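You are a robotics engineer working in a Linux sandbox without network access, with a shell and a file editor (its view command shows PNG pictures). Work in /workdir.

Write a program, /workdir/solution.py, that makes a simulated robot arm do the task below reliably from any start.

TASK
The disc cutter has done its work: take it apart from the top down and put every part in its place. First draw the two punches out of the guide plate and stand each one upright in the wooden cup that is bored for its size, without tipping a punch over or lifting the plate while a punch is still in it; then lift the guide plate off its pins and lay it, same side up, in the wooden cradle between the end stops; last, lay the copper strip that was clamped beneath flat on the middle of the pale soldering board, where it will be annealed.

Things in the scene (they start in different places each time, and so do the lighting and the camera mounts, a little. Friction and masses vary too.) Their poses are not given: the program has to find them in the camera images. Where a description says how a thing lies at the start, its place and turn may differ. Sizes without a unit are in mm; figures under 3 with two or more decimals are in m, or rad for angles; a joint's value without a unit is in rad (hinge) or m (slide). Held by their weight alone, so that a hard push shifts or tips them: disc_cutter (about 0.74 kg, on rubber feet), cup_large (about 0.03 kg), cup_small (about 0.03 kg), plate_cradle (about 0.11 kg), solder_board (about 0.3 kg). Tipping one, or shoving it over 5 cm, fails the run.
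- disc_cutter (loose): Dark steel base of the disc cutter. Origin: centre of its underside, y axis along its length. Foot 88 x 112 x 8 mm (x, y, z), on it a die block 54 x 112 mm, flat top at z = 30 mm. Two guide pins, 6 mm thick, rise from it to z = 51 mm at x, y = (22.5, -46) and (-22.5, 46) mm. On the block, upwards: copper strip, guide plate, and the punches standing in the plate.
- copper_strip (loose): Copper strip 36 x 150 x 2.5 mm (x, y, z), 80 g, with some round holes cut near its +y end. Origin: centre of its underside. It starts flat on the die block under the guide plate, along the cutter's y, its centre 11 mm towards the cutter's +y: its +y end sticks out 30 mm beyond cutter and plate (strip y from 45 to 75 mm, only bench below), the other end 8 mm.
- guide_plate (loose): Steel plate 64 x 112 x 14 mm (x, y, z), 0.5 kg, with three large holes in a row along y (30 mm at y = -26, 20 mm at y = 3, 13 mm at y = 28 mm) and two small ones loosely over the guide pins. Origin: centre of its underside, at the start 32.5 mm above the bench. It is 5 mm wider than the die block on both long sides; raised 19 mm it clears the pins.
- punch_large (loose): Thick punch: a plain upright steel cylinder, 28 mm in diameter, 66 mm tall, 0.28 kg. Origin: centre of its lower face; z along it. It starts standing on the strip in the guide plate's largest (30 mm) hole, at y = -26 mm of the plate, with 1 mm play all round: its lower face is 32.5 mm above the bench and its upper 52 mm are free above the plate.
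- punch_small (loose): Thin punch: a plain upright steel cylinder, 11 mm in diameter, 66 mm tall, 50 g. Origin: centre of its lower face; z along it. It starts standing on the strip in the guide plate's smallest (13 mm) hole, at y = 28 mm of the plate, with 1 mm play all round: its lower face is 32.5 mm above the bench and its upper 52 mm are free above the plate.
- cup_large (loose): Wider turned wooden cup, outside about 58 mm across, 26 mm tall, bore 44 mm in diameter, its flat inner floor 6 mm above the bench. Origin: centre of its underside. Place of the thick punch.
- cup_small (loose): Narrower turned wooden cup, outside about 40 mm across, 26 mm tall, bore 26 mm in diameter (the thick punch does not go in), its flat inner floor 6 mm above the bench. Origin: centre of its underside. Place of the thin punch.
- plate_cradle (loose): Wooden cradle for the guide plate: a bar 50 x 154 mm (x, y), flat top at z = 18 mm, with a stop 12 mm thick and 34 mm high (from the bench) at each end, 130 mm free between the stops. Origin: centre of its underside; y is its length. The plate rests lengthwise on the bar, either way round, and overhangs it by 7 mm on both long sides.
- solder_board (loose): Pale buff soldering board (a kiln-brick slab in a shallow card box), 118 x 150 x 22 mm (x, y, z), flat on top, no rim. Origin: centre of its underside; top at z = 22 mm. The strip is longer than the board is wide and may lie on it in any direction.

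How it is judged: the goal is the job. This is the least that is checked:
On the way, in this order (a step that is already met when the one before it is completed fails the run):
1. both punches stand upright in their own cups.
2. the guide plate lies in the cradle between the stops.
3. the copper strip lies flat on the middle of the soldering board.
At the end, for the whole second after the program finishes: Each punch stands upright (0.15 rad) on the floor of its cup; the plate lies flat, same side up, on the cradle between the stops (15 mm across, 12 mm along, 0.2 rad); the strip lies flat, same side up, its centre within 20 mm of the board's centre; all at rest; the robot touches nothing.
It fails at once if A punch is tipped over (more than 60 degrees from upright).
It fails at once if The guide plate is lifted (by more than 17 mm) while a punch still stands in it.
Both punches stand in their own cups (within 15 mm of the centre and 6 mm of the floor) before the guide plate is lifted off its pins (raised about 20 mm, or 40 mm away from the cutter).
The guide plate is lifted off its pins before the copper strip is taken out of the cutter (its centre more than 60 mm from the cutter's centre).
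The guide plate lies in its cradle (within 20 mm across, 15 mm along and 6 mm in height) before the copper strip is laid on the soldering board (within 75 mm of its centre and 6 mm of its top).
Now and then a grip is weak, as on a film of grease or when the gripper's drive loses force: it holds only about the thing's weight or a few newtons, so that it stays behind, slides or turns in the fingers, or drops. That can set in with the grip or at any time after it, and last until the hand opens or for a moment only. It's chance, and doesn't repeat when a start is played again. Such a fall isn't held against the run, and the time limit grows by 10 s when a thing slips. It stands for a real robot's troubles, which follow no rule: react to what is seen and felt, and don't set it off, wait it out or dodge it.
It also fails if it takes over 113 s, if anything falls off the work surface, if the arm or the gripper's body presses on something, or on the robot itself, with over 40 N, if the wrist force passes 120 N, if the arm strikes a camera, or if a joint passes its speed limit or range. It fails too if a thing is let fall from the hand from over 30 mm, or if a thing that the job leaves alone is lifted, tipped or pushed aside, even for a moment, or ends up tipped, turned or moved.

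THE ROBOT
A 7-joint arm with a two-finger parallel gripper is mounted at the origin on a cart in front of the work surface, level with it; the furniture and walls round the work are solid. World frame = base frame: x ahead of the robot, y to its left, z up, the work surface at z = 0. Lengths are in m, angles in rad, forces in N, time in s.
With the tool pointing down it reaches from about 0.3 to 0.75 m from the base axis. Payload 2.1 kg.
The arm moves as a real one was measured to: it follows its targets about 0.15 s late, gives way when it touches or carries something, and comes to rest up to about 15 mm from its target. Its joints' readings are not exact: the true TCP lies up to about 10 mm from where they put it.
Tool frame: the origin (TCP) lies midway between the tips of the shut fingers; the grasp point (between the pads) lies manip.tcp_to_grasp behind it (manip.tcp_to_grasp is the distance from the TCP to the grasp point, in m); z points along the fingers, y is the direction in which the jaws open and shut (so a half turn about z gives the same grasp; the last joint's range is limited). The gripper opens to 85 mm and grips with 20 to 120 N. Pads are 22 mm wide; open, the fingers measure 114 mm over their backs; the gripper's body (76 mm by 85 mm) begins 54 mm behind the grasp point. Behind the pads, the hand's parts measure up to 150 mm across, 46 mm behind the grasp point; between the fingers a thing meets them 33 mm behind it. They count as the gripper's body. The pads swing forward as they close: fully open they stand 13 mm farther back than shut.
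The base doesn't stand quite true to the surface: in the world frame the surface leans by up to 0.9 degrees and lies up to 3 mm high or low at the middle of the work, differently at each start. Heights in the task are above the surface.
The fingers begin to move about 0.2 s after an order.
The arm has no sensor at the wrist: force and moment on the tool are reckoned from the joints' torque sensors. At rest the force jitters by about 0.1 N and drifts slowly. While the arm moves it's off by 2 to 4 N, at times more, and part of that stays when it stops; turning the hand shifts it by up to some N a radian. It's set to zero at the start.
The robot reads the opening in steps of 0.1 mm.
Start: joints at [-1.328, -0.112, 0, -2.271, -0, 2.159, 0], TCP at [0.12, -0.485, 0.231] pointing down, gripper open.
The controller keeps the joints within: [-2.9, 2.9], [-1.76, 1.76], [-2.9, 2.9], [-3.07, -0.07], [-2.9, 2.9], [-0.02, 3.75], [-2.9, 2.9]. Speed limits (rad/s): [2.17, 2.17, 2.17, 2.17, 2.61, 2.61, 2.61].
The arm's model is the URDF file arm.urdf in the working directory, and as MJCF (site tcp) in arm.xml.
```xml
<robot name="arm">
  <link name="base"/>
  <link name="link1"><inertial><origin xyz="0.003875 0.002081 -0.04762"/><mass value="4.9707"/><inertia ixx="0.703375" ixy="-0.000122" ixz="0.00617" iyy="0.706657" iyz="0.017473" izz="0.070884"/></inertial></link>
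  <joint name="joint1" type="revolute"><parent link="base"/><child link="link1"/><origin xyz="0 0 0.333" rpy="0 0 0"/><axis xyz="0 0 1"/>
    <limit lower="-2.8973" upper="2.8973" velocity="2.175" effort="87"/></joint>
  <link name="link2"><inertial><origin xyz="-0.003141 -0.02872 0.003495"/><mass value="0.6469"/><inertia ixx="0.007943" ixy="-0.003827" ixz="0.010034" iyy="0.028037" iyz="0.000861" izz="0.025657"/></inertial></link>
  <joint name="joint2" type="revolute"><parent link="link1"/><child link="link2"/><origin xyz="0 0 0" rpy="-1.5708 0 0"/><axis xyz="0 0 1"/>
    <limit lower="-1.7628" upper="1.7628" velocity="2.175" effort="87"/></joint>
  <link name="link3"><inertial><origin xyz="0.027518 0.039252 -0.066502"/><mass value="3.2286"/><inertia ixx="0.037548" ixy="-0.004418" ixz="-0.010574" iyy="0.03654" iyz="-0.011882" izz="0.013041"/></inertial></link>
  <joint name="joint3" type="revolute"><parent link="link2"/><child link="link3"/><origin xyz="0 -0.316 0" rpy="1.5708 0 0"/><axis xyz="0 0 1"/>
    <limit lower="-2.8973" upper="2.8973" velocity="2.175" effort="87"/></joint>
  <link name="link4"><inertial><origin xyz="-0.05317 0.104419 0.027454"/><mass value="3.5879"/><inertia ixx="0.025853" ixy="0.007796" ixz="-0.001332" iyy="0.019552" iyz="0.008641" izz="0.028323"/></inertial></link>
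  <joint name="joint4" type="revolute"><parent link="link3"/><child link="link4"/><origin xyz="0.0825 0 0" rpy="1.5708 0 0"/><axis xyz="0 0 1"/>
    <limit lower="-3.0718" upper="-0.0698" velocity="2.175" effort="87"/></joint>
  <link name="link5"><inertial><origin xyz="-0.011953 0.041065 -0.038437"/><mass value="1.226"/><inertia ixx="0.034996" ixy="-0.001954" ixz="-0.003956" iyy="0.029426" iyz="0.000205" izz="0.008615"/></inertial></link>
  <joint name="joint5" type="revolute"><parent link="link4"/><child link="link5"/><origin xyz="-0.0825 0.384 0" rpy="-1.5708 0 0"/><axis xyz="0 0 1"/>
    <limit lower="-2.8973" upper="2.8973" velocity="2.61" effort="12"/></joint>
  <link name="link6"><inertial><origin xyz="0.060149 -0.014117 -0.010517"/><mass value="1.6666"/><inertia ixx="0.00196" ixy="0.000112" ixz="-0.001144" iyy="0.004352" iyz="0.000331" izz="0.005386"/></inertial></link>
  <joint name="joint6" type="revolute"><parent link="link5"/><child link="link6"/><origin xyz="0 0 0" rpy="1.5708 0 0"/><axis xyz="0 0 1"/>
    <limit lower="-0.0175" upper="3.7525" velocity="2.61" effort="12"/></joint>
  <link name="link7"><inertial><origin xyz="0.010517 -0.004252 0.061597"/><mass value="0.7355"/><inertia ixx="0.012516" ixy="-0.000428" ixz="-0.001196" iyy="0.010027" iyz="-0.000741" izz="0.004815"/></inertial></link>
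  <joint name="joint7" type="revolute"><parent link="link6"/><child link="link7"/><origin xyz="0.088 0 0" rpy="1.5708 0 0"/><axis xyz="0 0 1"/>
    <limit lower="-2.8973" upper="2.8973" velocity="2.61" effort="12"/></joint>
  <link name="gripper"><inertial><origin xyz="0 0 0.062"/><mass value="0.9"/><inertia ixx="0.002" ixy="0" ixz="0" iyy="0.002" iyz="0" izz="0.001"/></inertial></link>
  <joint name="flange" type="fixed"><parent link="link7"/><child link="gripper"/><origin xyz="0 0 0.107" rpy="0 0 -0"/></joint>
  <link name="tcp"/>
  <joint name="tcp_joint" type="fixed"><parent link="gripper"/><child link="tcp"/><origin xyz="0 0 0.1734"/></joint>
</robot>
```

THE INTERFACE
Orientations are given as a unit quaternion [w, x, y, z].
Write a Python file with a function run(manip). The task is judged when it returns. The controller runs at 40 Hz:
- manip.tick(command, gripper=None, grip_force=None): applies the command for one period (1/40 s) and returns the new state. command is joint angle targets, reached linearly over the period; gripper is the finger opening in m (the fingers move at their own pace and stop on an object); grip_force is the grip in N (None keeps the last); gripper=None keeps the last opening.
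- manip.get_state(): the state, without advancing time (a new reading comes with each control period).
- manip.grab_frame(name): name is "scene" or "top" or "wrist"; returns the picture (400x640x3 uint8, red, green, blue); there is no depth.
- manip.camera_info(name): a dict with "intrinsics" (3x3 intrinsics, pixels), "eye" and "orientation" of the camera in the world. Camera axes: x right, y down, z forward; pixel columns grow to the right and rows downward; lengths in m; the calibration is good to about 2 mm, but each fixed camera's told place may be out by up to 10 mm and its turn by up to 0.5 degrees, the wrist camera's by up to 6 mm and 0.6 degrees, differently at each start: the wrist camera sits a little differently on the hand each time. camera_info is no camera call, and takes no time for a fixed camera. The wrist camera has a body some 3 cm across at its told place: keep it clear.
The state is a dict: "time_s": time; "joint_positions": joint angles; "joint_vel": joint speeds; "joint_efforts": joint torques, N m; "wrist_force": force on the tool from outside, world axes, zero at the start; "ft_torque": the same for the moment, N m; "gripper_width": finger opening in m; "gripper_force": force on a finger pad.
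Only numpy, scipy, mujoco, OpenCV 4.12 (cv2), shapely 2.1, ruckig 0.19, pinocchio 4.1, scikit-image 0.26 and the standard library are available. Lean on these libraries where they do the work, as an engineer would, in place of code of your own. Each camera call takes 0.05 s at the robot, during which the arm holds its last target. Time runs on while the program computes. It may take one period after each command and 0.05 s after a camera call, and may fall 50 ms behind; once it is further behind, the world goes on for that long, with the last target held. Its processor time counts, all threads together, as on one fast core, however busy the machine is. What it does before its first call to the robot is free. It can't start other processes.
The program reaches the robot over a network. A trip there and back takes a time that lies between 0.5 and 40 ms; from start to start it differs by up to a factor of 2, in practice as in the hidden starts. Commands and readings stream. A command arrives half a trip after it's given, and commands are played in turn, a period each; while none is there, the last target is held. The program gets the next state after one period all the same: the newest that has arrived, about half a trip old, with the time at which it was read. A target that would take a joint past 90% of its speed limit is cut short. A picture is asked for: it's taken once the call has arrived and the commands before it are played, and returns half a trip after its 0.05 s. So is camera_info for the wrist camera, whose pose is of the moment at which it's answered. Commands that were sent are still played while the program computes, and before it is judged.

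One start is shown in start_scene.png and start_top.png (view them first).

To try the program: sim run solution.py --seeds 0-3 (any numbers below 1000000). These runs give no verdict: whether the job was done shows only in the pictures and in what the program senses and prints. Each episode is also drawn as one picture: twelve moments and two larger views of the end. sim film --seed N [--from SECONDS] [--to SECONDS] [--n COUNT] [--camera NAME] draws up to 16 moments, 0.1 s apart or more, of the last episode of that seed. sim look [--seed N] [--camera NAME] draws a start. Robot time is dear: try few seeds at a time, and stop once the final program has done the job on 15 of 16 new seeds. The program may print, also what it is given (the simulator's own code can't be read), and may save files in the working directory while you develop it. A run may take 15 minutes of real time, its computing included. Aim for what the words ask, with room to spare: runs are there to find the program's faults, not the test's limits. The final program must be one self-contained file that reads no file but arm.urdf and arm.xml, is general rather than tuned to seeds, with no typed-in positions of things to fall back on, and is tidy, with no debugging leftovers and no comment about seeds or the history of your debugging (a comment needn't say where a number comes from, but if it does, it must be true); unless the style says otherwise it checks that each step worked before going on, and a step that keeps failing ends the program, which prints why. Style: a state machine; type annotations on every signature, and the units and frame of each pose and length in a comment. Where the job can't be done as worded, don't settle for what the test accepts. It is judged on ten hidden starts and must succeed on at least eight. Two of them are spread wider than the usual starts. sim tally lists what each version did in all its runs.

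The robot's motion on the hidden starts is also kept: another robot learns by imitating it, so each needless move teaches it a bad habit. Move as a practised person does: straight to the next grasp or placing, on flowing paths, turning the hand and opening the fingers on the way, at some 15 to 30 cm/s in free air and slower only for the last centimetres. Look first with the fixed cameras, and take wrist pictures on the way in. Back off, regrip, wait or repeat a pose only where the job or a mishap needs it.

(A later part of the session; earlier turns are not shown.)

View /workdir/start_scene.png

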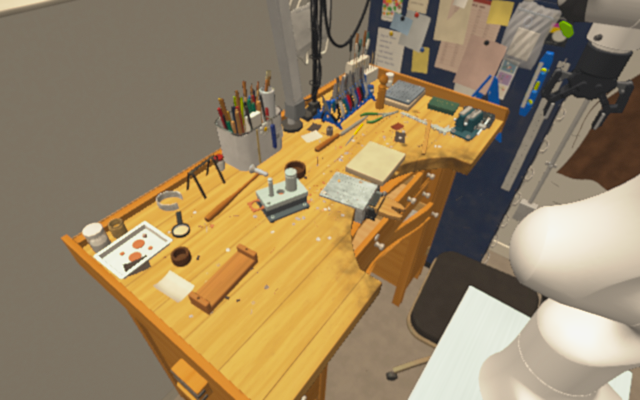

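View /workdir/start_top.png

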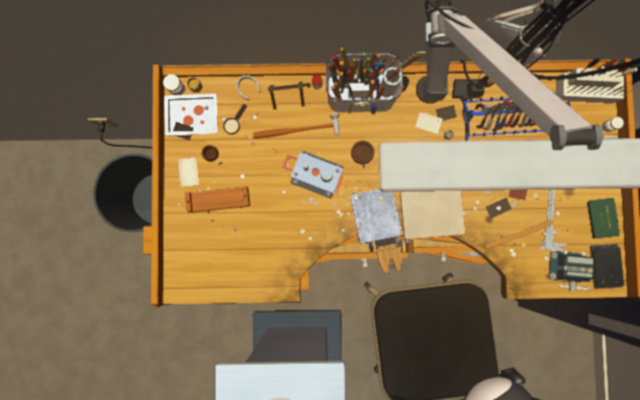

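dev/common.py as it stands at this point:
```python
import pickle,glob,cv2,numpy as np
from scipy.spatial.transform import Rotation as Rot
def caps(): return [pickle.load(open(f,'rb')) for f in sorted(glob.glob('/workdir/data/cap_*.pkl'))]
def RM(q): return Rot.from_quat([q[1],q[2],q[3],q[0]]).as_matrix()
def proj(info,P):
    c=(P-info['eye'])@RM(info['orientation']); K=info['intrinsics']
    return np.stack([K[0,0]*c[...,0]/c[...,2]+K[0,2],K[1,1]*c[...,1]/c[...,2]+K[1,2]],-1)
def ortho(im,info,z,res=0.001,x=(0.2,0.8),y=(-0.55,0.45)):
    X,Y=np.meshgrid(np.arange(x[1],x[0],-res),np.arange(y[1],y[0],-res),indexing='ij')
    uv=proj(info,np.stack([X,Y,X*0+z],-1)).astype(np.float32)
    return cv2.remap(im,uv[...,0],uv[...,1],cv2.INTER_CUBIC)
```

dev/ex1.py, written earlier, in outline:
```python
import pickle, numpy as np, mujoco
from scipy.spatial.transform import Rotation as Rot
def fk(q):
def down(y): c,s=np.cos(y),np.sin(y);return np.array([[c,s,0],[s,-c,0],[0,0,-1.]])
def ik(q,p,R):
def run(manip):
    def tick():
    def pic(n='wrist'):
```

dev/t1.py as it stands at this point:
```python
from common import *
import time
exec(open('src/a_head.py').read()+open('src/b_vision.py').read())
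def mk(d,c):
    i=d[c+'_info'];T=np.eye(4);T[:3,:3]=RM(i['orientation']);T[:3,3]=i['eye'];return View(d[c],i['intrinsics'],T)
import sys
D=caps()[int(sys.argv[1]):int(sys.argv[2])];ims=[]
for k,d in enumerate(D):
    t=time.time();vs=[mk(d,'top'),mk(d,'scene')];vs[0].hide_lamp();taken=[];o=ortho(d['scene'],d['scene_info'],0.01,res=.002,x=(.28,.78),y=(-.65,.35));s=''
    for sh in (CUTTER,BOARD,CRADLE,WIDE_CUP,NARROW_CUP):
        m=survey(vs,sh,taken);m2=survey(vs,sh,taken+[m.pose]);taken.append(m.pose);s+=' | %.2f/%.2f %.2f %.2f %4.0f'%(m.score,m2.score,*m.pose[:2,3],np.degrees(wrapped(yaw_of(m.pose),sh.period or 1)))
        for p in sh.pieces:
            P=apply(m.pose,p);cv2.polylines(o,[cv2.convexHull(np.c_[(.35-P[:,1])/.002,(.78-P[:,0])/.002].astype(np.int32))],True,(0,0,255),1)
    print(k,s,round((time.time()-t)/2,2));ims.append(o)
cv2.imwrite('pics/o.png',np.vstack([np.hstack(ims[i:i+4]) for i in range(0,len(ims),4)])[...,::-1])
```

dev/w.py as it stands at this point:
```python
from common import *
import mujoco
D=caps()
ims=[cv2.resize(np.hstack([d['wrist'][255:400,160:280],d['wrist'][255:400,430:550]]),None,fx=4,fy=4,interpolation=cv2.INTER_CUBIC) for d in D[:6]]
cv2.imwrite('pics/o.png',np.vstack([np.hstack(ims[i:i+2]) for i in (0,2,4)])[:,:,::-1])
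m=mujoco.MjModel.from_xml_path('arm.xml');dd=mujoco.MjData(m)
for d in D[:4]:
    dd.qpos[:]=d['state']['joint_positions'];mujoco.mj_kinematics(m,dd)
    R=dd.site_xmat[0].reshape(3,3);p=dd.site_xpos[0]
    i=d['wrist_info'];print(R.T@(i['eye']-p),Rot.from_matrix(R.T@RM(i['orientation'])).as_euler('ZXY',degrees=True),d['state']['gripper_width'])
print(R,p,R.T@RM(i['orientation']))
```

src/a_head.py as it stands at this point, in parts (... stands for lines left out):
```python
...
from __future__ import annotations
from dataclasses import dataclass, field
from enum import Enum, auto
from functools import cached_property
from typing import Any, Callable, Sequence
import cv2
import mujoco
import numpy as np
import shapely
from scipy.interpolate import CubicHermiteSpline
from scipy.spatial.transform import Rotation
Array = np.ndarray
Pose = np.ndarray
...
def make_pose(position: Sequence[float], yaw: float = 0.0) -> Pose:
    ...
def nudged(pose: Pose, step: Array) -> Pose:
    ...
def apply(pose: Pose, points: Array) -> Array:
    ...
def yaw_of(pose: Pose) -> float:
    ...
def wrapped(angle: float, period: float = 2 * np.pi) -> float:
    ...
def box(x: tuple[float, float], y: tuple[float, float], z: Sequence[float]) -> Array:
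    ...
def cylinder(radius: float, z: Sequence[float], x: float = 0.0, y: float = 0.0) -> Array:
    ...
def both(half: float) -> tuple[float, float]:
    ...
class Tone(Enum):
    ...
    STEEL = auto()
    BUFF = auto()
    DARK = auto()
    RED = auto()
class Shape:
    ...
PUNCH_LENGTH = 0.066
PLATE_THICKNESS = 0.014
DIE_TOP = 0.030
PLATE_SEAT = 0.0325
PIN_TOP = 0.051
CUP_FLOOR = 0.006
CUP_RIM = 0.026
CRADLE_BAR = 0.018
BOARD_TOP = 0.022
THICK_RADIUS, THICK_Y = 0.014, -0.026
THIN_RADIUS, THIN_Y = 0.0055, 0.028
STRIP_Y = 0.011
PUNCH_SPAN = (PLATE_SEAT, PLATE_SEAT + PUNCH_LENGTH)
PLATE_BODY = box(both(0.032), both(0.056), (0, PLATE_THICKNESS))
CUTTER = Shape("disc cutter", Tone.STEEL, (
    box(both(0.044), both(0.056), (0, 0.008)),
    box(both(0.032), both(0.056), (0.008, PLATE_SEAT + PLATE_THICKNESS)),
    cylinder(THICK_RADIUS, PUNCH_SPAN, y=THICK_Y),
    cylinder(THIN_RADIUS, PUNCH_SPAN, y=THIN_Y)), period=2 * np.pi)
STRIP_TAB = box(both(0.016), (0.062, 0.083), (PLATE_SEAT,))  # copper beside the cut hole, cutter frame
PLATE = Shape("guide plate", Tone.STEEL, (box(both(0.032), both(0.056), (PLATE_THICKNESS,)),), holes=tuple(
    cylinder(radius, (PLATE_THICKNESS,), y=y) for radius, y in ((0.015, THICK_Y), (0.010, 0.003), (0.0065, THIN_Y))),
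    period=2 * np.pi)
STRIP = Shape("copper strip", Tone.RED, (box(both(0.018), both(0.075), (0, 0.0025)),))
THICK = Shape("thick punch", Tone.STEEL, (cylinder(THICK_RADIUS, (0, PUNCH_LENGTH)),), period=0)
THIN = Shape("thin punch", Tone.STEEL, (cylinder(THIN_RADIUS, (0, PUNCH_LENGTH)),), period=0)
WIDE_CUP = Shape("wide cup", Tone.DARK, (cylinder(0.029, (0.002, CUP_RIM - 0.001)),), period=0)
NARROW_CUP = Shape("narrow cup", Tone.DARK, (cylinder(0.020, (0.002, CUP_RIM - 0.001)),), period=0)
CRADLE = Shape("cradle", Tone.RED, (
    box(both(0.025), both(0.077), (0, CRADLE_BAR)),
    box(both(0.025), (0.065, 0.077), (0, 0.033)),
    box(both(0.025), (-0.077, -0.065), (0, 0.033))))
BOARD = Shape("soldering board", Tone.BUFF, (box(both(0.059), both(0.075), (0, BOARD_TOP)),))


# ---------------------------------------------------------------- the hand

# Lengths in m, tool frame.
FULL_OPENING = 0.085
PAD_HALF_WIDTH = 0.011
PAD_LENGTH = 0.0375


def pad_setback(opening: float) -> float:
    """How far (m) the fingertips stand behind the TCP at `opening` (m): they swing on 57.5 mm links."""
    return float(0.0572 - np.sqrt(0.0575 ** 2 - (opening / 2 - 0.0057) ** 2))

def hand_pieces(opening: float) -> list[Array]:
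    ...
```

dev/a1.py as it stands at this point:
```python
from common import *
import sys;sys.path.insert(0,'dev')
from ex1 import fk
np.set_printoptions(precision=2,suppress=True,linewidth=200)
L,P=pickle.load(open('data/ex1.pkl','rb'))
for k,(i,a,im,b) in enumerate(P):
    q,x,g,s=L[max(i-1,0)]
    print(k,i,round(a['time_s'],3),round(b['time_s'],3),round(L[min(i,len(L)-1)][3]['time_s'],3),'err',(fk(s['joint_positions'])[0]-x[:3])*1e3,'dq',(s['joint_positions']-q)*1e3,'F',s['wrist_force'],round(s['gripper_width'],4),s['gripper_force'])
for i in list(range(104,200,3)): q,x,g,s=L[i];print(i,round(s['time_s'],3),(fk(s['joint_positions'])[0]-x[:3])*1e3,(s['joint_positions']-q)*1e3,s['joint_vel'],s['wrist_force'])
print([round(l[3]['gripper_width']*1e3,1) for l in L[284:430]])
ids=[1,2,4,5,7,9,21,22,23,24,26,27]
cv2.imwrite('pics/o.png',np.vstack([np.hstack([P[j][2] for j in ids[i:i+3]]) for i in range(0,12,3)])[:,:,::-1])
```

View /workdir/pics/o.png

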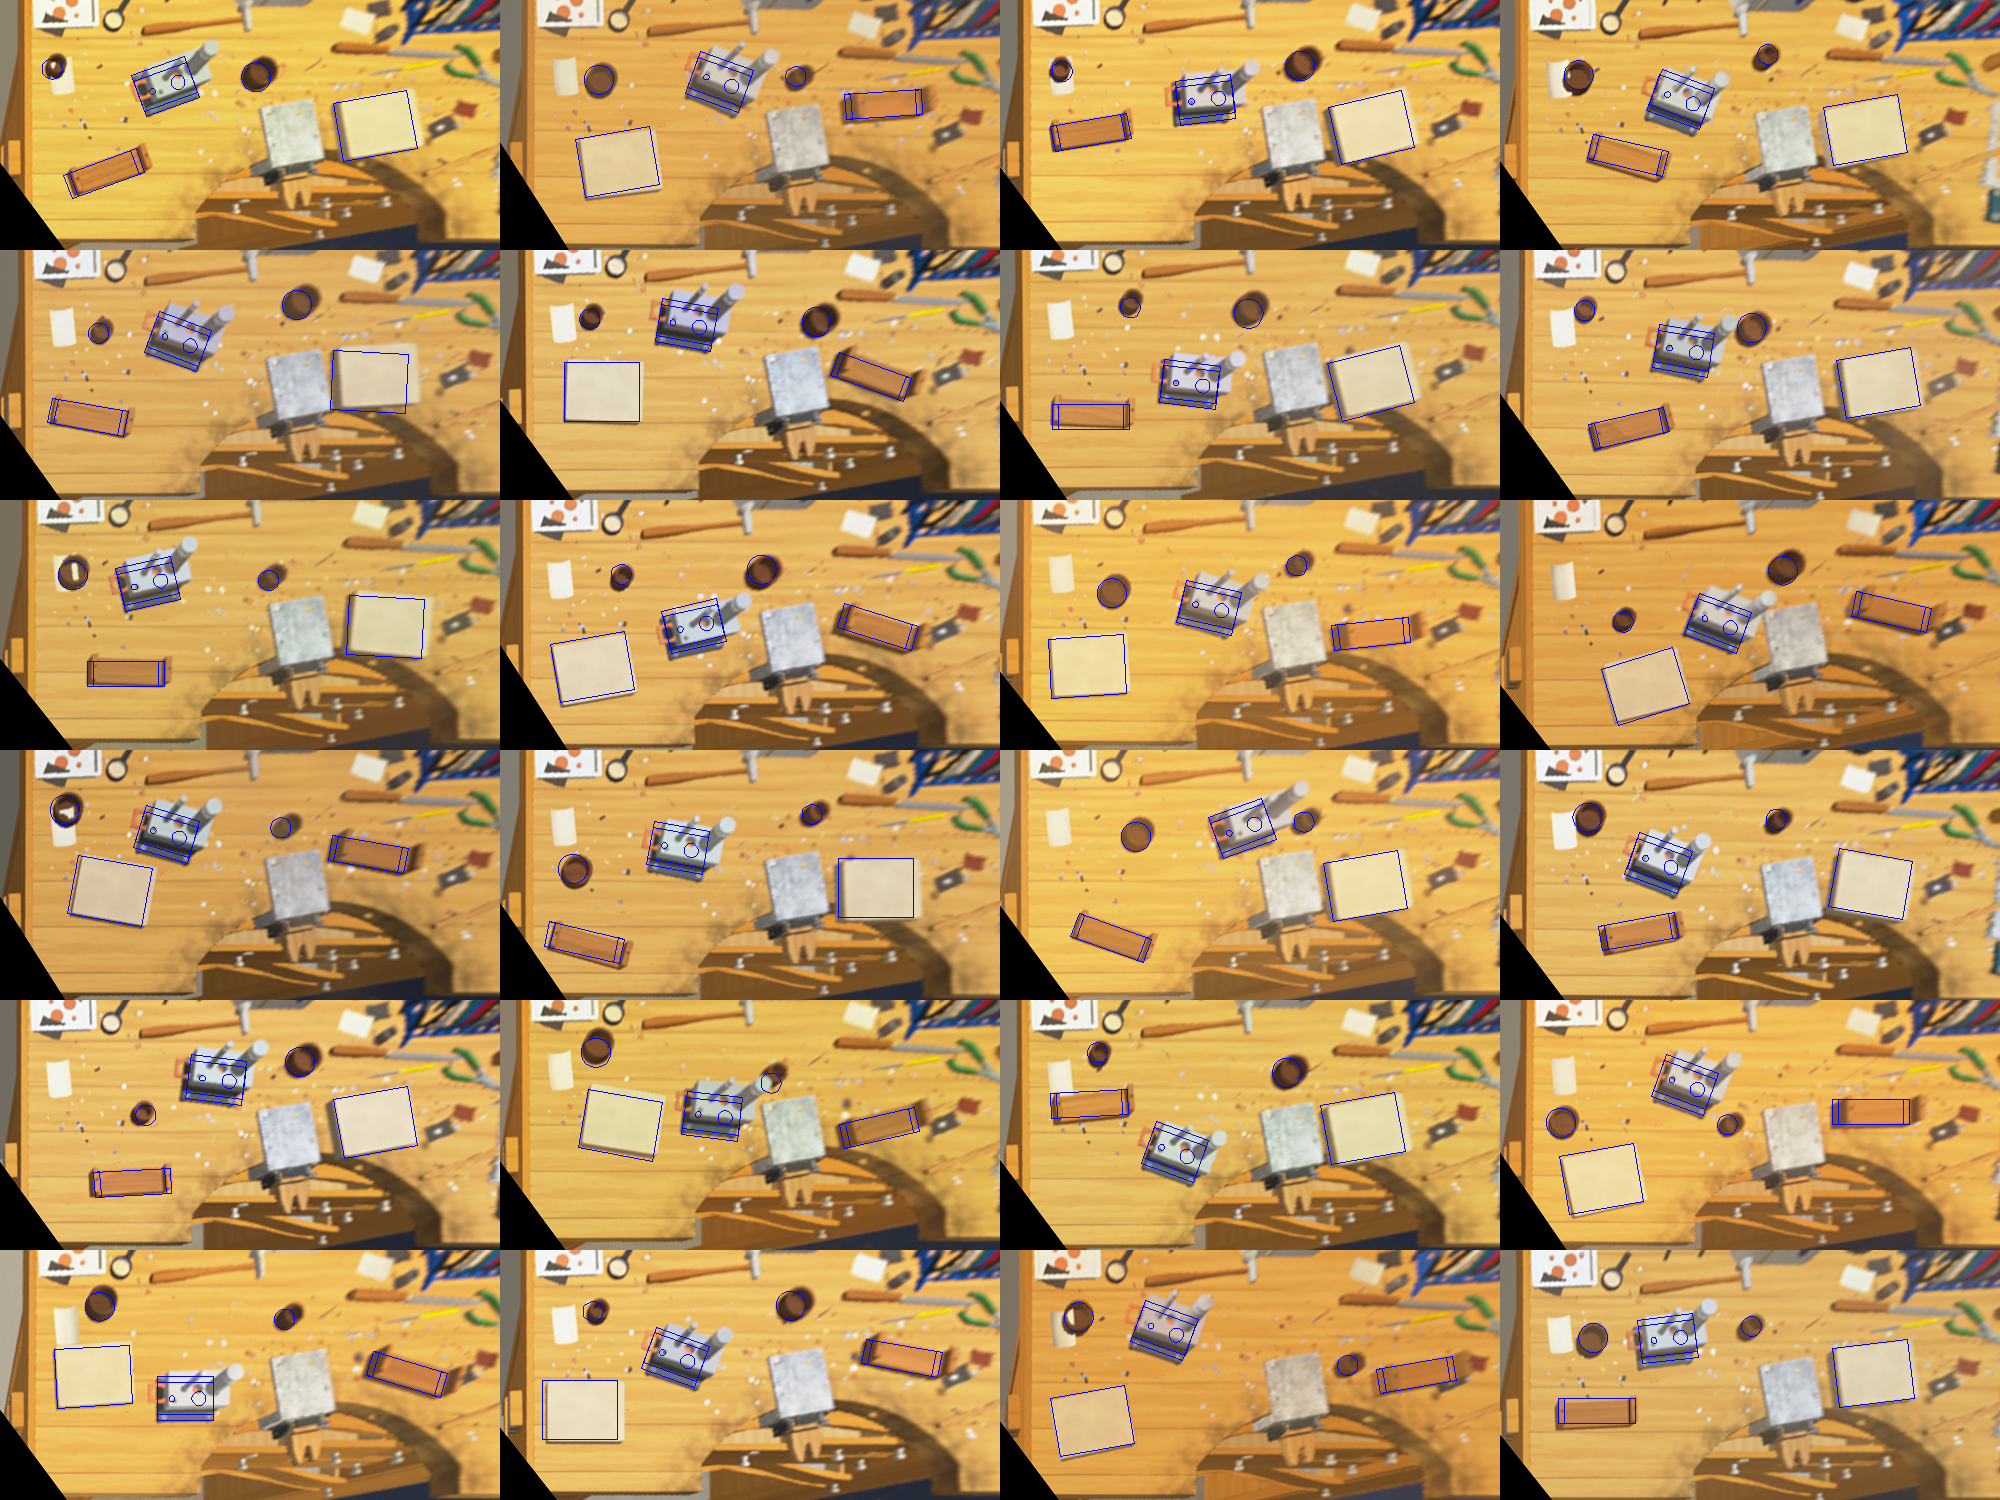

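```bash
cd /workdir; cat >> src/b_vision.py <<'E'

def pad_edges(opening: float) -> tuple[Array, Array, Array]:
    """Points on the open pads' sharp edges, the edges' directions, and the way to their dark side (m, tool frame)."""
    tip, inner, half = -pad_setback(opening), opening / 2, PAD_HALF_WIDTH
    rows = []
    for side in (-1, 1):
        for x in np.linspace(-0.009, 0.009, 12):  # tip of the gripping face
            rows.append(((x, side * inner, tip), (1, 0, 0), (0, 0, -1)))
        for z in np.linspace(tip - 0.003, tip - 0.022, 14):  # far edge of the gripping face
            rows.append(((half, side * inner, z), (0, 0, 1), (-1, 0, 0)))
        for z in np.linspace(tip - 0.003, tip - 0.034, 20):  # where the grey backing meets the black rubber
            rows.append(((-half, side * (inner + RUBBER), z), (0, 0, 1), (0, -side, 0)))
        for y in np.linspace(0.0025, 0.0065, 6):  # bright upper end of the backing
            rows.append(((-half, side * (inner + y), tip - PAD_LENGTH), (0, 1, 0), (0, 0, 1)))
    points, directions, darker = np.array(rows).transpose(1, 0, 2)
    return points, directions, darker


def calibrate_mount(image: Array, intrinsics: Array, told: Pose, opening: float) -> Match:
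    """The wrist camera's true pose in the tool frame, from where it sees the pads; `told` is the nominal one."""
    view = View(image, intrinsics, np.eye(4))
    points, directions, darker = pad_edges(opening)

    def edges(camera_to_tool: Pose) -> tuple[Array, Array]:
        """The pads' edges (m, camera frame) and their image normals; the pose turns about the camera."""
        seen_at, along, towards = (apply(camera_to_tool, apply(np.linalg.inv(told), points + 1e-4 * offset))
                                   for offset in (0, directions, darker))
        pixels = view.project(seen_at)
        normals = (view.project(along) - pixels)[:, ::-1] * (1, -1)
        normals *= np.sign(np.sum(normals * (view.project(towards) - pixels), axis=1))[:, None]
        return seen_at, normals / np.linalg.norm(normals, axis=1, keepdims=True)

    def brightness(rgb: Array) -> Array:
        """Brightness on a scale that gives faint and strong edges a similar weight."""
        return np.sqrt(rgb[..., 1] / 100)

    steps = np.arange(-0.007, 0.0071, 0.001)
    shifts = np.array([(x, y, z) for x in steps for y in steps for z in steps[1::2]])
    seen_at, normals = edges(np.eye(4))
    pixels = view.project(seen_at[None] + shifts[:, None])
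    light = brightness(view.rgb)
    fit = np.clip(sample(light, pixels - 2 * normals) - sample(light, pixels + 2 * normals), -0.3, 0.3).mean(axis=1)
    spread = np.array([0.01, 0.01, 0.01, 0.008, 0.008, 0.008])
    match = align(view, make_pose(shifts[np.argmax(fit)]), edges, brightness, spread, (5, 3, 2, 2))
    return Match(told @ np.linalg.inv(match.pose), match.score, match.seen)

E
sed -i 's/^PAD_LENGTH = 0.0375/&\nRUBBER = 0.0012/' src/a_head.py
cat > dev/t2.py <<'E'
from common import *
import time,sys
sys.path.insert(0,'dev');from ex1 import fk
exec(open('src/a_head.py').read()+open('src/b_vision.py').read())
np.set_printoptions(precision=2,suppress=True,linewidth=200)
def T(p,R): t=np.eye(4);t[:3,:3]=R;t[:3,3]=p;return t
def mk(d,c):
    i=d[c+'_info'];return View(d[c],i['intrinsics'],T(i['eye'],RM(i['orientation'])))
D=caps();E=[];RES=[]
for k,d in enumerate(D):
    i=d['wrist_info'];told=np.linalg.inv(T(*fk(d['state']['joint_positions'])))@T(i['eye'],RM(i['orientation']))
    t=time.time();m=calibrate_mount(d['wrist'],i['intrinsics'],told,d['state']['gripper_width']);t=time.time()-t
    e=np.r_[(m.pose[:3,3]-told[:3,3])*1e3,Rot.from_matrix(m.pose[:3,:3]@told[:3,:3].T).as_rotvec(degrees=True)];E.append(e)
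    v=View(d['wrist'],i['intrinsics'],m.pose);P,A,B=pad_edges(.0853);px=v.project(P);n=(v.project(P+1e-4*A)-px)[:,::-1]*(1,-1);n*=np.sign((n*(v.project(P+1e-4*B)-px)).sum(1))[:,None];n/=np.linalg.norm(n,axis=1)[:,None]
    RES.append(find_edges(v,px,n,2,lambda r:np.sqrt(r[...,1]/100))[0])
    s=''
    vs=[mk(d,'top'),mk(d,'scene')];vs[0].hide_lamp();b=survey(vs,BOARD,[])
    for w in vs:
        s+=' | '+' '.join('%.2f'%np.median(sample(w.paleness,w.project(p+box(both(.02),both(.02),(0.02,)))[None])) for p in (b.pose[:3,3]-[.02,0,0],np.array([.51,-.24,0])))
    print(k,e,round(m.score,2),round(t,3),s)
print(np.mean(E,0),np.std(E,0));print(np.median(RES,0).reshape(2,-1));print(np.std(RES,0).reshape(2,-1))
E
OMP_NUM_THREADS=1 python dev/t2.py
```

```text
0 [-1.8  -4.32  1.94  0.13 -0.2   0.11] 0.96 0.033  | 0.55 1.12 | 0.53 0.88
1 [-2.86  1.88  2.88  0.29 -0.16  0.16] 0.95 0.024  | 0.51 0.96 | 0.50 0.83
2 [ 0.88 -0.07  3.38  0.12 -0.22  0.06] 0.95 0.02  | 0.54 1.08 | 0.56 0.90
3 [-4.04  0.52  0.43 -0.14 -0.23 -0.36] 0.91 0.02  | 0.60 1.09 | 0.56 0.88
4 [ 1.41 -0.4  -3.81  0.15 -0.17  0.24] 0.95 0.018  | 0.64 1.13 | 0.65 1.08
5 [ 4.43  1.16 -1.85 -0.04 -0.16 -0.21] 0.95 0.019  | 0.69 1.22 | 0.72 1.14
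6 [ 0.42  1.58  5.27  0.11 -0.19  0.05] 0.94 0.019  | 0.62 1.07 | 0.62 1.01
7 [ 0.45 -2.11  2.45  0.03 -0.16  0.06] 0.93 0.018  | 0.62 1.07 | 0.62 1.02
8 [-1.12 -2.41  2.09 -0.12 -0.15 -0.34] 0.9 0.019  | 0.68 1.24 | 0.60 1.01
9 [ 0.37  1.41  2.61 -0.14 -0.18  0.12] 0.95 0.02  | 0.64 1.13 | 0.67 1.07
10 [-3.21 -4.03 -1.9   0.15 -0.2   0.13] 0.96 0.021  | 0.54 1.15 | 0.51 0.77
11 [-4.07  1.05 -0.6  -0.23 -0.25 -0.24] 0.93 0.02  | 0.56 1.04 | 0.50 0.84
12 [ 2.38 -0.72  4.25  0.05 -0.21 -0.04] 0.95 0.019  | 0.60 1.06 | 0.60 0.96
13 [ 0.37  2.2   3.82 -0.24 -0.18 -0.16] 0.98 0.02  | 0.63 1.08 | 0.65 1.09
14 [-2.36  1.19  2.27  0.11 -0.08 -0.01] 0.96 0.019  | 0.57 1.11 | 0.54 0.86
15 [ 1.68 -5.88  4.09 -0.01 -0.27  0.03] 0.95 0.019  | 0.64 1.09 | 0.68 1.10
16 [-2.42 -2.07  4.1  -0.26 -0.27 -0.  ] 0.95 0.019  | 0.65 1.13 | 0.71 1.08
17 [ 4.13 -1.38  4.51 -0.21 -0.26 -0.41] 0.95 0.019  | 0.60 1.21 | 0.56 0.93
18 [-1.35 -3.86  1.26 -0.24 -0.13 -0.2 ] 0.93 0.014  | 0.67 1.16 | 0.58 0.98
19 [-2.85  0.5   5.04 -0.1  -0.25 -0.22] 0.96 0.013  | 0.53 1.12 | 0.52 0.79
20 [ 0.81 -0.23  2.99  0.09 -0.21  0.14] 0.95 0.014  | 0.47 0.85 | 0.56 0.88
21 [ 2.59 -0.17  2.44 -0.   -0.25 -0.13] 0.94 0.014  | 0.59 1.08 | 0.67 1.03
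22 [-1.16  0.08  7.03 -0.06 -0.06 -0.15] 0.88 0.016  | 0.49 0.91 | 0.44 0.74
23 [-1.69  0.57 -0.74  0.11 -0.22 -0.01] 0.94 0.014  | 0.66 1.17 | 0.66 1.07
[-0.38 -0.65  2.25 -0.02 -0.19 -0.06] [2.36 2.13 2.52 0.15 0.05 0.18]
[[ 1.3   0.89  0.62  0.71  0.65  0.6   0.53  0.65  0.61  0.72  0.77  1.36  1.05  0.76  0.63  0.6   0.59  0.63  0.6   0.63  0.65  0.66  0.66  0.61  0.64  0.63  1.63  0.6   0.36  0.29  0.29  0.31
   0.33  0.34  0.3   0.34  0.34  0.27  0.3   0.34  0.27  0.36  0.37  0.31  0.31  0.34  0.3   0.34  0.32  0.34  0.46  0.36]
 [ 0.68  0.88  0.65  0.76  0.8   0.81  0.54  0.4   0.67  0.9   0.92  0.9   0.66  0.51  0.4   0.4   0.37  0.32  0.38  0.35  0.34  0.32  0.32  0.29  0.33  0.29  1.5   0.52  0.22  0.13  0.14  0.13
   0.11  0.11  0.13  0.12  0.1   0.12  0.11  0.11  0.11  0.1   0.11  0.1   0.09  0.13  0.02  0.01 -0.01 -0.    0.03  0.14]]
[[0.32 0.38 0.31 0.28 0.31 0.3  0.33 0.29 0.32 0.31 0.27 0.28 0.26 0.26 0.27 0.28 0.27 0.28 0.25 0.25 0.24 0.28 0.24 0.25 0.25 0.27 0.5  0.3  0.14 0.14 0.15 0.16 0.14 0.14 0.15 0.16 0.19 0.21 0.21
  0.18 0.24 0.19 0.24 0.26 0.25 0.28 0.55 0.55 0.5  0.58 0.58 0.57]
 [0.42 0.27 0.43 0.34 0.34 0.39 0.27 0.33 0.3  0.31 0.37 0.3  0.24 0.21 0.2  0.17 0.13 0.16 0.2  0.19 0.17 0.17 0.18 0.19 0.24 0.25 0.49 0.4  0.19 0.14 0.14 0.11 0.12 0.11 0.1  0.09 0.08 0.09 0.08
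  0.09 0.11 0.12 0.13 0.12 0.16 0.14 0.51 0.51 0.51 0.51 0.55 0.59]]
```

```bash
cd /workdir; cat > dev/t3.py <<'E'
from common import *
import time,sys
sys.path.insert(0,'dev');from ex1 import fk
exec(open('src/a_head.py').read()+open('src/b_vision.py').read())
np.set_printoptions(precision=2,suppress=True,linewidth=200)
def T(p,R): t=np.eye(4);t[:3,:3]=R;t[:3,3]=p;return t
d=caps()[1];i=d['wrist_info'];K=i['intrinsics'];told=np.linalg.inv(T(*fk(d['state']['joint_positions'])))@T(i['eye'],RM(i['orientation']))
L,P=pickle.load(open('data/ex1.pkl','rb'))
for k in (0,4,5,22,23,26):
    m=calibrate_mount(P[k][2],K,told,P[k][1]['gripper_width']);print(k,np.r_[(m.pose[:3,3]-told[:3,3])*1e3,Rot.from_matrix(m.pose[:3,:3]@told[:3,:3].T).as_rotvec(degrees=True)],m.score)
M=calibrate_mount(P[0][2],K,told,.0853).pose
def view(k,dt=0):
    _,a,im,b=P[k];q=CubicHermiteSpline([a['time_s'],b['time_s']],[a['joint_positions'],b['joint_positions']],[a['joint_vel'],b['joint_vel']])(b['time_s']-dt)
    H=T(*fk(q));v=View(im,K,H@M);v.hide([apply(H,p) for p in hand_pieces(a['gripper_width'])]);return v
def show(v,sh,pose):
    o=(v.rgb-8).astype(np.uint8);o[v.hidden>0,2]+=70;o=cv2.resize(o,None,fx=1.5,fy=1.5)
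    for p in v.project(outline(v,sh,pose,4,True)[0]): cv2.circle(o,tuple(((p+.5)*1.5).astype(int)),1,(0,255,0),-1)
    return o
def rep(k,m): print(k,m.pose[:3,3]*1e3,Rot.from_matrix(m.pose[:3,:3]).as_euler('xyz',degrees=True),round(m.score,2),round(m.seen,2))
ims=[]
for k,dt in [(k,0) for k in [4,5,7,9,12,13,14,15,16,17,18,19,20]]+[(k,dt) for k in (2,3,21) for dt in (0,.025,.05,.075)]:
    t=time.time();v=view(k,dt);c=search(v,CUTTER,turned(make_pose((.62,-.09,0),-.35),(-.08,0,.08)),.03).pose
    v.hide([apply(c,p) for p in CUTTER.pieces[2:]]);m=refine(v,PLATE,c@make_pose((0,0,PLATE_SEAT)),.02,.02);rep((k,dt,round(time.time()-t,3)),m)
    if k in(5,9):ims.append(show(v,PLATE,m.pose))
for k,sh,p in ((21,BOARD,(.46,.11,.17)),(23,BOARD,(.46,.11,.17)),(24,BOARD,(.46,.11,.17)),(25,BOARD,(.46,.11,.17)),(22,WIDE_CUP,(.62,.15,0)),(23,WIDE_CUP,(.62,.15,0)),(1,NARROW_CUP,(.63,-.24,0)),(4,NARROW_CUP,(.63,-.24,0)),(27,NARROW_CUP,(.63,-.24,0)),(26,CRADLE,(.57,-.42,.05))):
    v=view(k,.05);c=search(v,sh,[make_pose((p[0],p[1],0),p[2])],.03);m=refine(v,sh,c.pose,.02,.01);rep((k,sh.name,round(c.score,2)),m)
    if k in(24,22,27,26):ims.append(show(v,sh,m.pose))
cv2.imwrite('pics/o.png',np.vstack([np.hstack(ims[i:i+2]) for i in (0,2,4)])[...,::-1])
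E
OMP_NUM_THREADS=1 python dev/t3.py
```

View /workdir/pics/o.png

```text
0 [-2.85  1.87  2.89  0.29 -0.15  0.16] 0.9520623683929443
4 [-2.79  1.96  2.92  0.29 -0.21  0.1 ] 0.9478270411491394
5 [-2.82  1.92  2.91  0.3  -0.19  0.14] 0.9404512047767639
22 [-2.82  2.01  2.98  0.3  -0.18  0.08] 0.9434600472450256
23 [-2.84  1.97  2.96  0.29 -0.17  0.1 ] 0.9472151398658752
26 [-2.81  1.93  2.87  0.29 -0.21  0.12] 0.9319307804107666
(4, 0, 0.022) [618.38 -94.71  41.53] [  0.31  -0.39 -21.23] 1.0 0.62
(5, 0, 0.021) [618.39 -93.77  41.53] [  0.73  -0.26 -21.18] 1.0 0.6
(7, 0, 0.022) [618.41 -93.78  41.49] [  0.71  -0.28 -21.15] 1.0 0.6
(9, 0, 0.02) [618.29 -94.02  42.05] [ -0.07  -0.09 -21.13] 0.99 0.41
(12, 0, 0.021) [618.46 -93.74  41.73] [  0.83  -0.33 -21.19] 1.0 0.59
(13, 0, 0.021) [618.49 -93.8   41.75] [  0.87  -0.23 -21.21] 0.99 0.6
(14, 0, 0.02) [618.5  -93.75  41.84] [  0.93  -0.44 -21.21] 0.99 0.59
(15, 0, 0.021) [618.44 -93.91  42.02] [  0.3   -0.05 -21.2 ] 1.0 0.55
(16, 0, 0.021) [618.51 -93.88  41.9 ] [  0.27  -0.02 -21.17] 0.99 0.54
(17, 0, 0.021) [618.46 -93.72  41.75] [  0.88  -0.26 -21.21] 1.0 0.59
(18, 0, 0.02) [618.45 -93.79  41.67] [  0.82  -0.28 -21.2 ] 1.0 0.59
(19, 0, 0.02) [618.5  -93.76  41.93] [  1.    -0.29 -21.22] 0.99 0.59
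(20, 0, 0.02) [618.49 -93.69  41.98] [  0.97  -0.27 -21.2 ] 0.99 0.59
(2, 0, 0.022) [623.4  -83.2   36.34] [ -0.4   -0.45 -21.06] 1.0 0.33
(2, 0.025, 0.022) [618.35 -88.32  37.32] [ -0.37  -0.45 -21.07] 1.0 0.33
(2, 0.05, 0.023) [613.46 -93.39  37.99] [ -0.37  -0.45 -21.09] 1.0 0.34
(2, 0.075, 0.024) [608.69 -98.37  38.75] [ -0.37  -0.46 -21.12] 1.0 0.33
(3, 0, 0.021) [627.85 -83.39  37.75] [ -0.04  -0.64 -21.12] 1.0 0.66
(3, 0.025, 0.021) [623.12 -88.06  38.58] [ -0.06  -0.59 -21.16] 1.0 0.64
(3, 0.05, 0.021) [618.23 -92.93  39.33] [ -0.08  -0.53 -21.17] 1.0 0.64
(3, 0.075, 0.023) [613.2  -97.87  40.01] [ -0.13  -0.47 -21.21] 1.0 0.64
(21, 0, 0.022) [620.61 -75.7   41.56] [ -0.05  -0.16 -21.11] 1.0 0.27
(21, 0.025, 0.022) [620.69 -83.26  41.53] [ -0.04  -0.16 -21.13] 1.0 0.27
(21, 0.05, 0.021) [620.68 -90.72  41.52] [ -0.05  -0.16 -21.17] 1.0 0.27
(21, 0.075, 0.021) [620.57 -97.99  41.58] [ -0.04  -0.13 -21.2 ] 1.0 0.27
(21, 'soldering board', 0.81) [451.16 106.74   0.97] [ 0.03 -1.72  8.49] 0.98 0.79
(23, 'soldering board', 0.92) [458.04 110.57   3.98] [-0.08 -0.01  8.78] 1.0 0.78
(24, 'soldering board', 0.9) [457.63 111.89   4.07] [-0.01  0.01  8.84] 0.99 0.55
(25, 'soldering board', 0.94) [458.22 110.26   3.95] [-0.03 -0.28  8.74] 1.0 0.95
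(22, 'wide cup', 0.97) [624.26 146.28   4.37] [-0.01 -0.02 -0.  ] 0.97 1.0
(23, 'wide cup', 0.84) [626.62 152.42   3.51] [0.09 0.1  0.  ] 0.94 0.78
(1, 'narrow cup', 0.96) [ 634.8  -251.98   -8.5 ] [ 0.  0. -0.] 0.96 1.0
(4, 'narrow cup', 0.22) [ 628.17 -251.69    0.86] [ 0.   -0.01  0.  ] 0.0 0.0
(27, 'narrow cup', 0.98) [ 630.65 -255.1    -1.3 ] [-0.04  0.01  0.  ] 1.0 1.0
(26, 'cradle', 0.65) [ 574.89 -427.31   -5.48] [-0.12  0.03  7.04] 0.95 0.91
```

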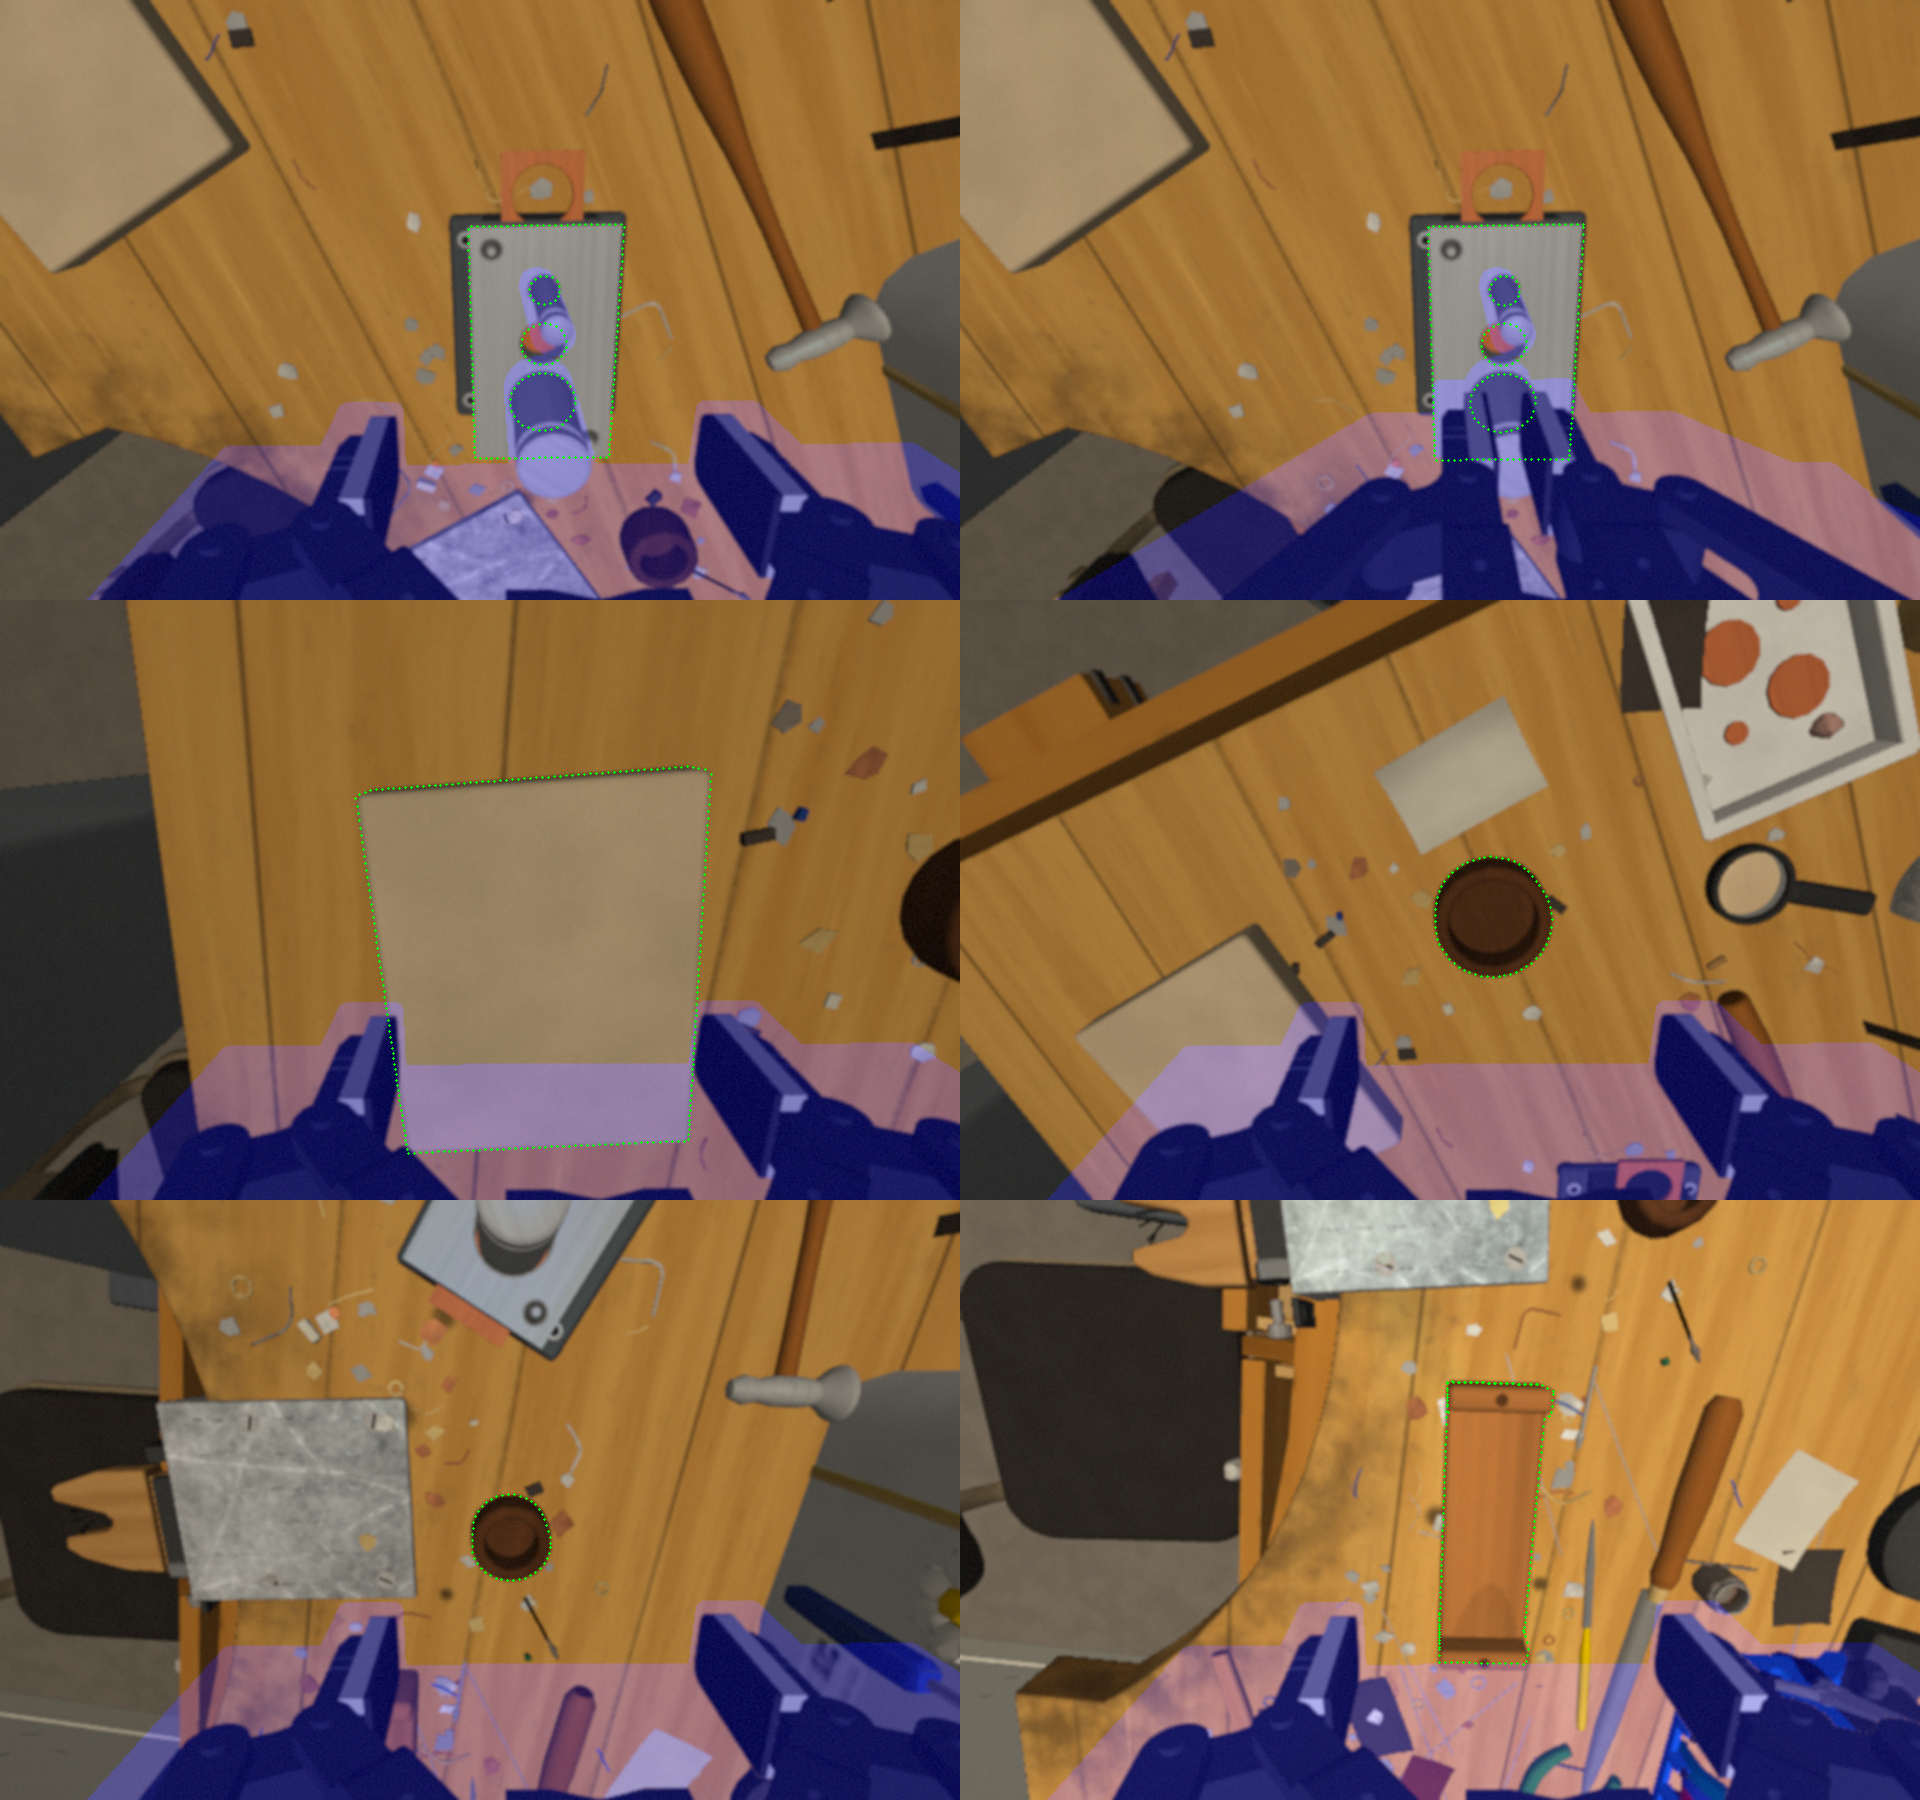

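```bash
cd /workdir; cat > dev/t4.py <<'E'
exec(open('dev/t3.py').read().split('ims=[]')[0])
from scipy.optimize import least_squares
obs=[]
def meas(v,P,n,f):
    px=v.project(P);ok=v.shows(px+2*n)&v.shows(px-2*n);P,n,px=P[ok],n[ok],px[ok];o,fl=find_edges(v,px,n,3,f);g=fl>.15
    return P[g],n[g],(px+o[:,None]*n)[g]
pl=make_pose((.6184,-.094,.0415),-.37);bd=make_pose((.458,.111,.004),.153)
for k in (4,5,15,22,23,24,25,27,26):
  for j,(sh,p0) in enumerate(((PLATE,pl),(BOARD,bd))):
    v=view(k,.05);v.hide([apply(pl@make_pose((0,0,-PLATE_SEAT)),p) for p in CUTTER.pieces[2:]]);m=refine(v,sh,p0,.01,.01)
    if m.score<.7 or m.seen<.15: continue
    print(k,sh.name,m.pose[:3,3]*1e3,m.seen)
    Pw,n,px=meas(v,*outline(v,sh,m.pose,3,True),lambda r:v.contrast(sh.tone,r));obs.append((j,P[k][3]['joint_positions'],apply(np.linalg.inv(m.pose),Pw),n,px))
v=View(P[5][2],K,M);Pp,A,B=pad_edges(.085);px=v.project(Pp);n=(v.project(Pp+1e-4*A)-px)[:,::-1]*(1,-1);n*=np.sign((n*(v.project(Pp+1e-4*B)-px)).sum(1))[:,None];n/=np.linalg.norm(n,axis=1)[:,None]
s=np.r_[1:11,13:26,53:63,65:78]
pad=meas(v,Pp[s],n[s],lambda r:np.sqrt(r[...,1]/100))
def res(x,sig):
    Mm=nudged(M,x[7:13]);ps=[nudged(pl,x[13:19]),nudged(bd,x[19:25])]
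    def pr(C,Pw):
        l=(Pw-C[:3,3])@C[:3,:3];u=l[:,:2]/l[:,2:];return u*(1+x[3]*(u**2).sum(1))[:,None]*K[0,0]*(1+x[0])+K[:2,2]+x[1:3]
    r=[((px-pr(T(*fk(q+x[25:]))@Mm,apply(ps[j],Pl)))*n).sum(1)-x[4+j] for j,q,Pl,n,px in obs]
    r.append(((pad[2]-pr(Mm,pad[0]))*pad[1]).sum(1)-x[6])
    return np.r_[np.concatenate(r),x/sig*.5]
for a,b,c in((1e-5,1e-3,1e-5),(1e-5,1e-3,.1),(.02,1e-3,.1),(.02,3,.1)):
    sig=np.r_[a,b,b,c,1,1,1,[.005]*3,[.007]*3,[.02]*12,[.005]*7]
    r=least_squares(res,np.zeros(32),x_scale=sig,args=(sig,),loss='soft_l1',f_scale=.3);x=r.x
    print(r.cost,'f%',x[0]*100,'c',x[1:3],'k1',x[3],'bias',x[4:7],'\n mount',x[7:13]*1e3,'plate',x[13:19]*1e3,'board',x[19:25]*1e3,'\n dq',x[25:]*1e3,r.fun.std())
E
OMP_NUM_THREADS=1 python dev/t4.py
```

```text
0 [-2.85  1.87  2.89  0.29 -0.15  0.16] 0.9520623683929443
4 [-2.79  1.96  2.92  0.29 -0.21  0.1 ] 0.9478270411491394
5 [-2.82  1.92  2.91  0.3  -0.19  0.14] 0.9404512047767639
22 [-2.82  2.01  2.98  0.3  -0.18  0.08] 0.9434600472450256
23 [-2.84  1.97  2.96  0.29 -0.17  0.1 ] 0.9472151398658752
26 [-2.81  1.93  2.87  0.29 -0.21  0.12] 0.9319307804107666
4 guide plate [618.34 -94.7   41.58] 0.6017699115044248
5 guide plate [618.35 -93.82  41.42] 0.5992366412213741
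15 guide plate [618.39 -93.99  42.06] 0.5521235521235521
22 soldering board [452.29 102.87  -2.92] 0.435
23 soldering board [458.04 110.58   3.98] 0.7800829875518672
24 soldering board [457.63 111.89   4.07] 0.5508196721311476
25 soldering board [458.22 110.26   3.95] 0.9464285714285714
27 guide plate [616.63 -99.26  58.05] 0.2561576354679803
97.09306978080298 f% 2.6204994657622325e-06 c [0. 0.] k1 -1.0841268156315085e-07 bias [ 0.14  0.22 12.33] 
 mount [-20.79  -4.89 -13.46 -32.3   48.46  24.83] plate [-26.61 -11.96 -56.98 -27.13 118.74 -78.87] board [-25.67 -15.54 -38.01 -60.13  89.91 -83.71] 
 dq [  2.73 127.44 -46.54   0.53  24.39  48.13   0.73] 0.7800790878570775
94.60803253431223 f% 5.329471956332653e-06 c [0. 0.] k1 -0.017209539882457516 bias [ 0.16  0.27 11.22] 
 mount [-17.    -4.75 -12.7  -31.02  33.09  24.18] plate [-26.58  -6.75 -60.74 -10.97 116.75 -67.3 ] board [-27.   -11.92 -40.99 -48.87  99.96 -70.89] 
 dq [  2.41 132.91 -36.74   6.01  18.33  42.31   1.7 ] 0.8789987433819599
93.18615239739476 f% 2.170659683001988 c [0. 0.] k1 -0.02444004877177892 bias [ 0.09 -0.13 10.7 ] 
 mount [-17.89  -4.54 -14.62 -30.08  37.62  21.89] plate [-25.92 -10.7  -67.84  -7.61 124.81 -70.71] board [-23.81 -14.5  -45.66 -47.29 104.35 -75.35] 
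 dq [  2.66 151.88 -41.75  22.96  23.4   38.53  -0.36] 0.9056945863650859
87.4792346472319 f% 0.9179654248378031 c [3.97 8.87] k1 -0.010254572773335878 bias [ 0.19 -0.14 10.56] 
 mount [-16.47  -5.09 -11.75 -23.17  62.08  19.38] plate [-29.73 -10.76 -72.33 -25.72 122.89 -65.69] board [-27.84 -15.98 -48.98 -64.73 103.58 -69.62] 
 dq [  2.66 154.58 -40.88  16.05  20.88  43.09  -1.74] 0.7739201236120228
```

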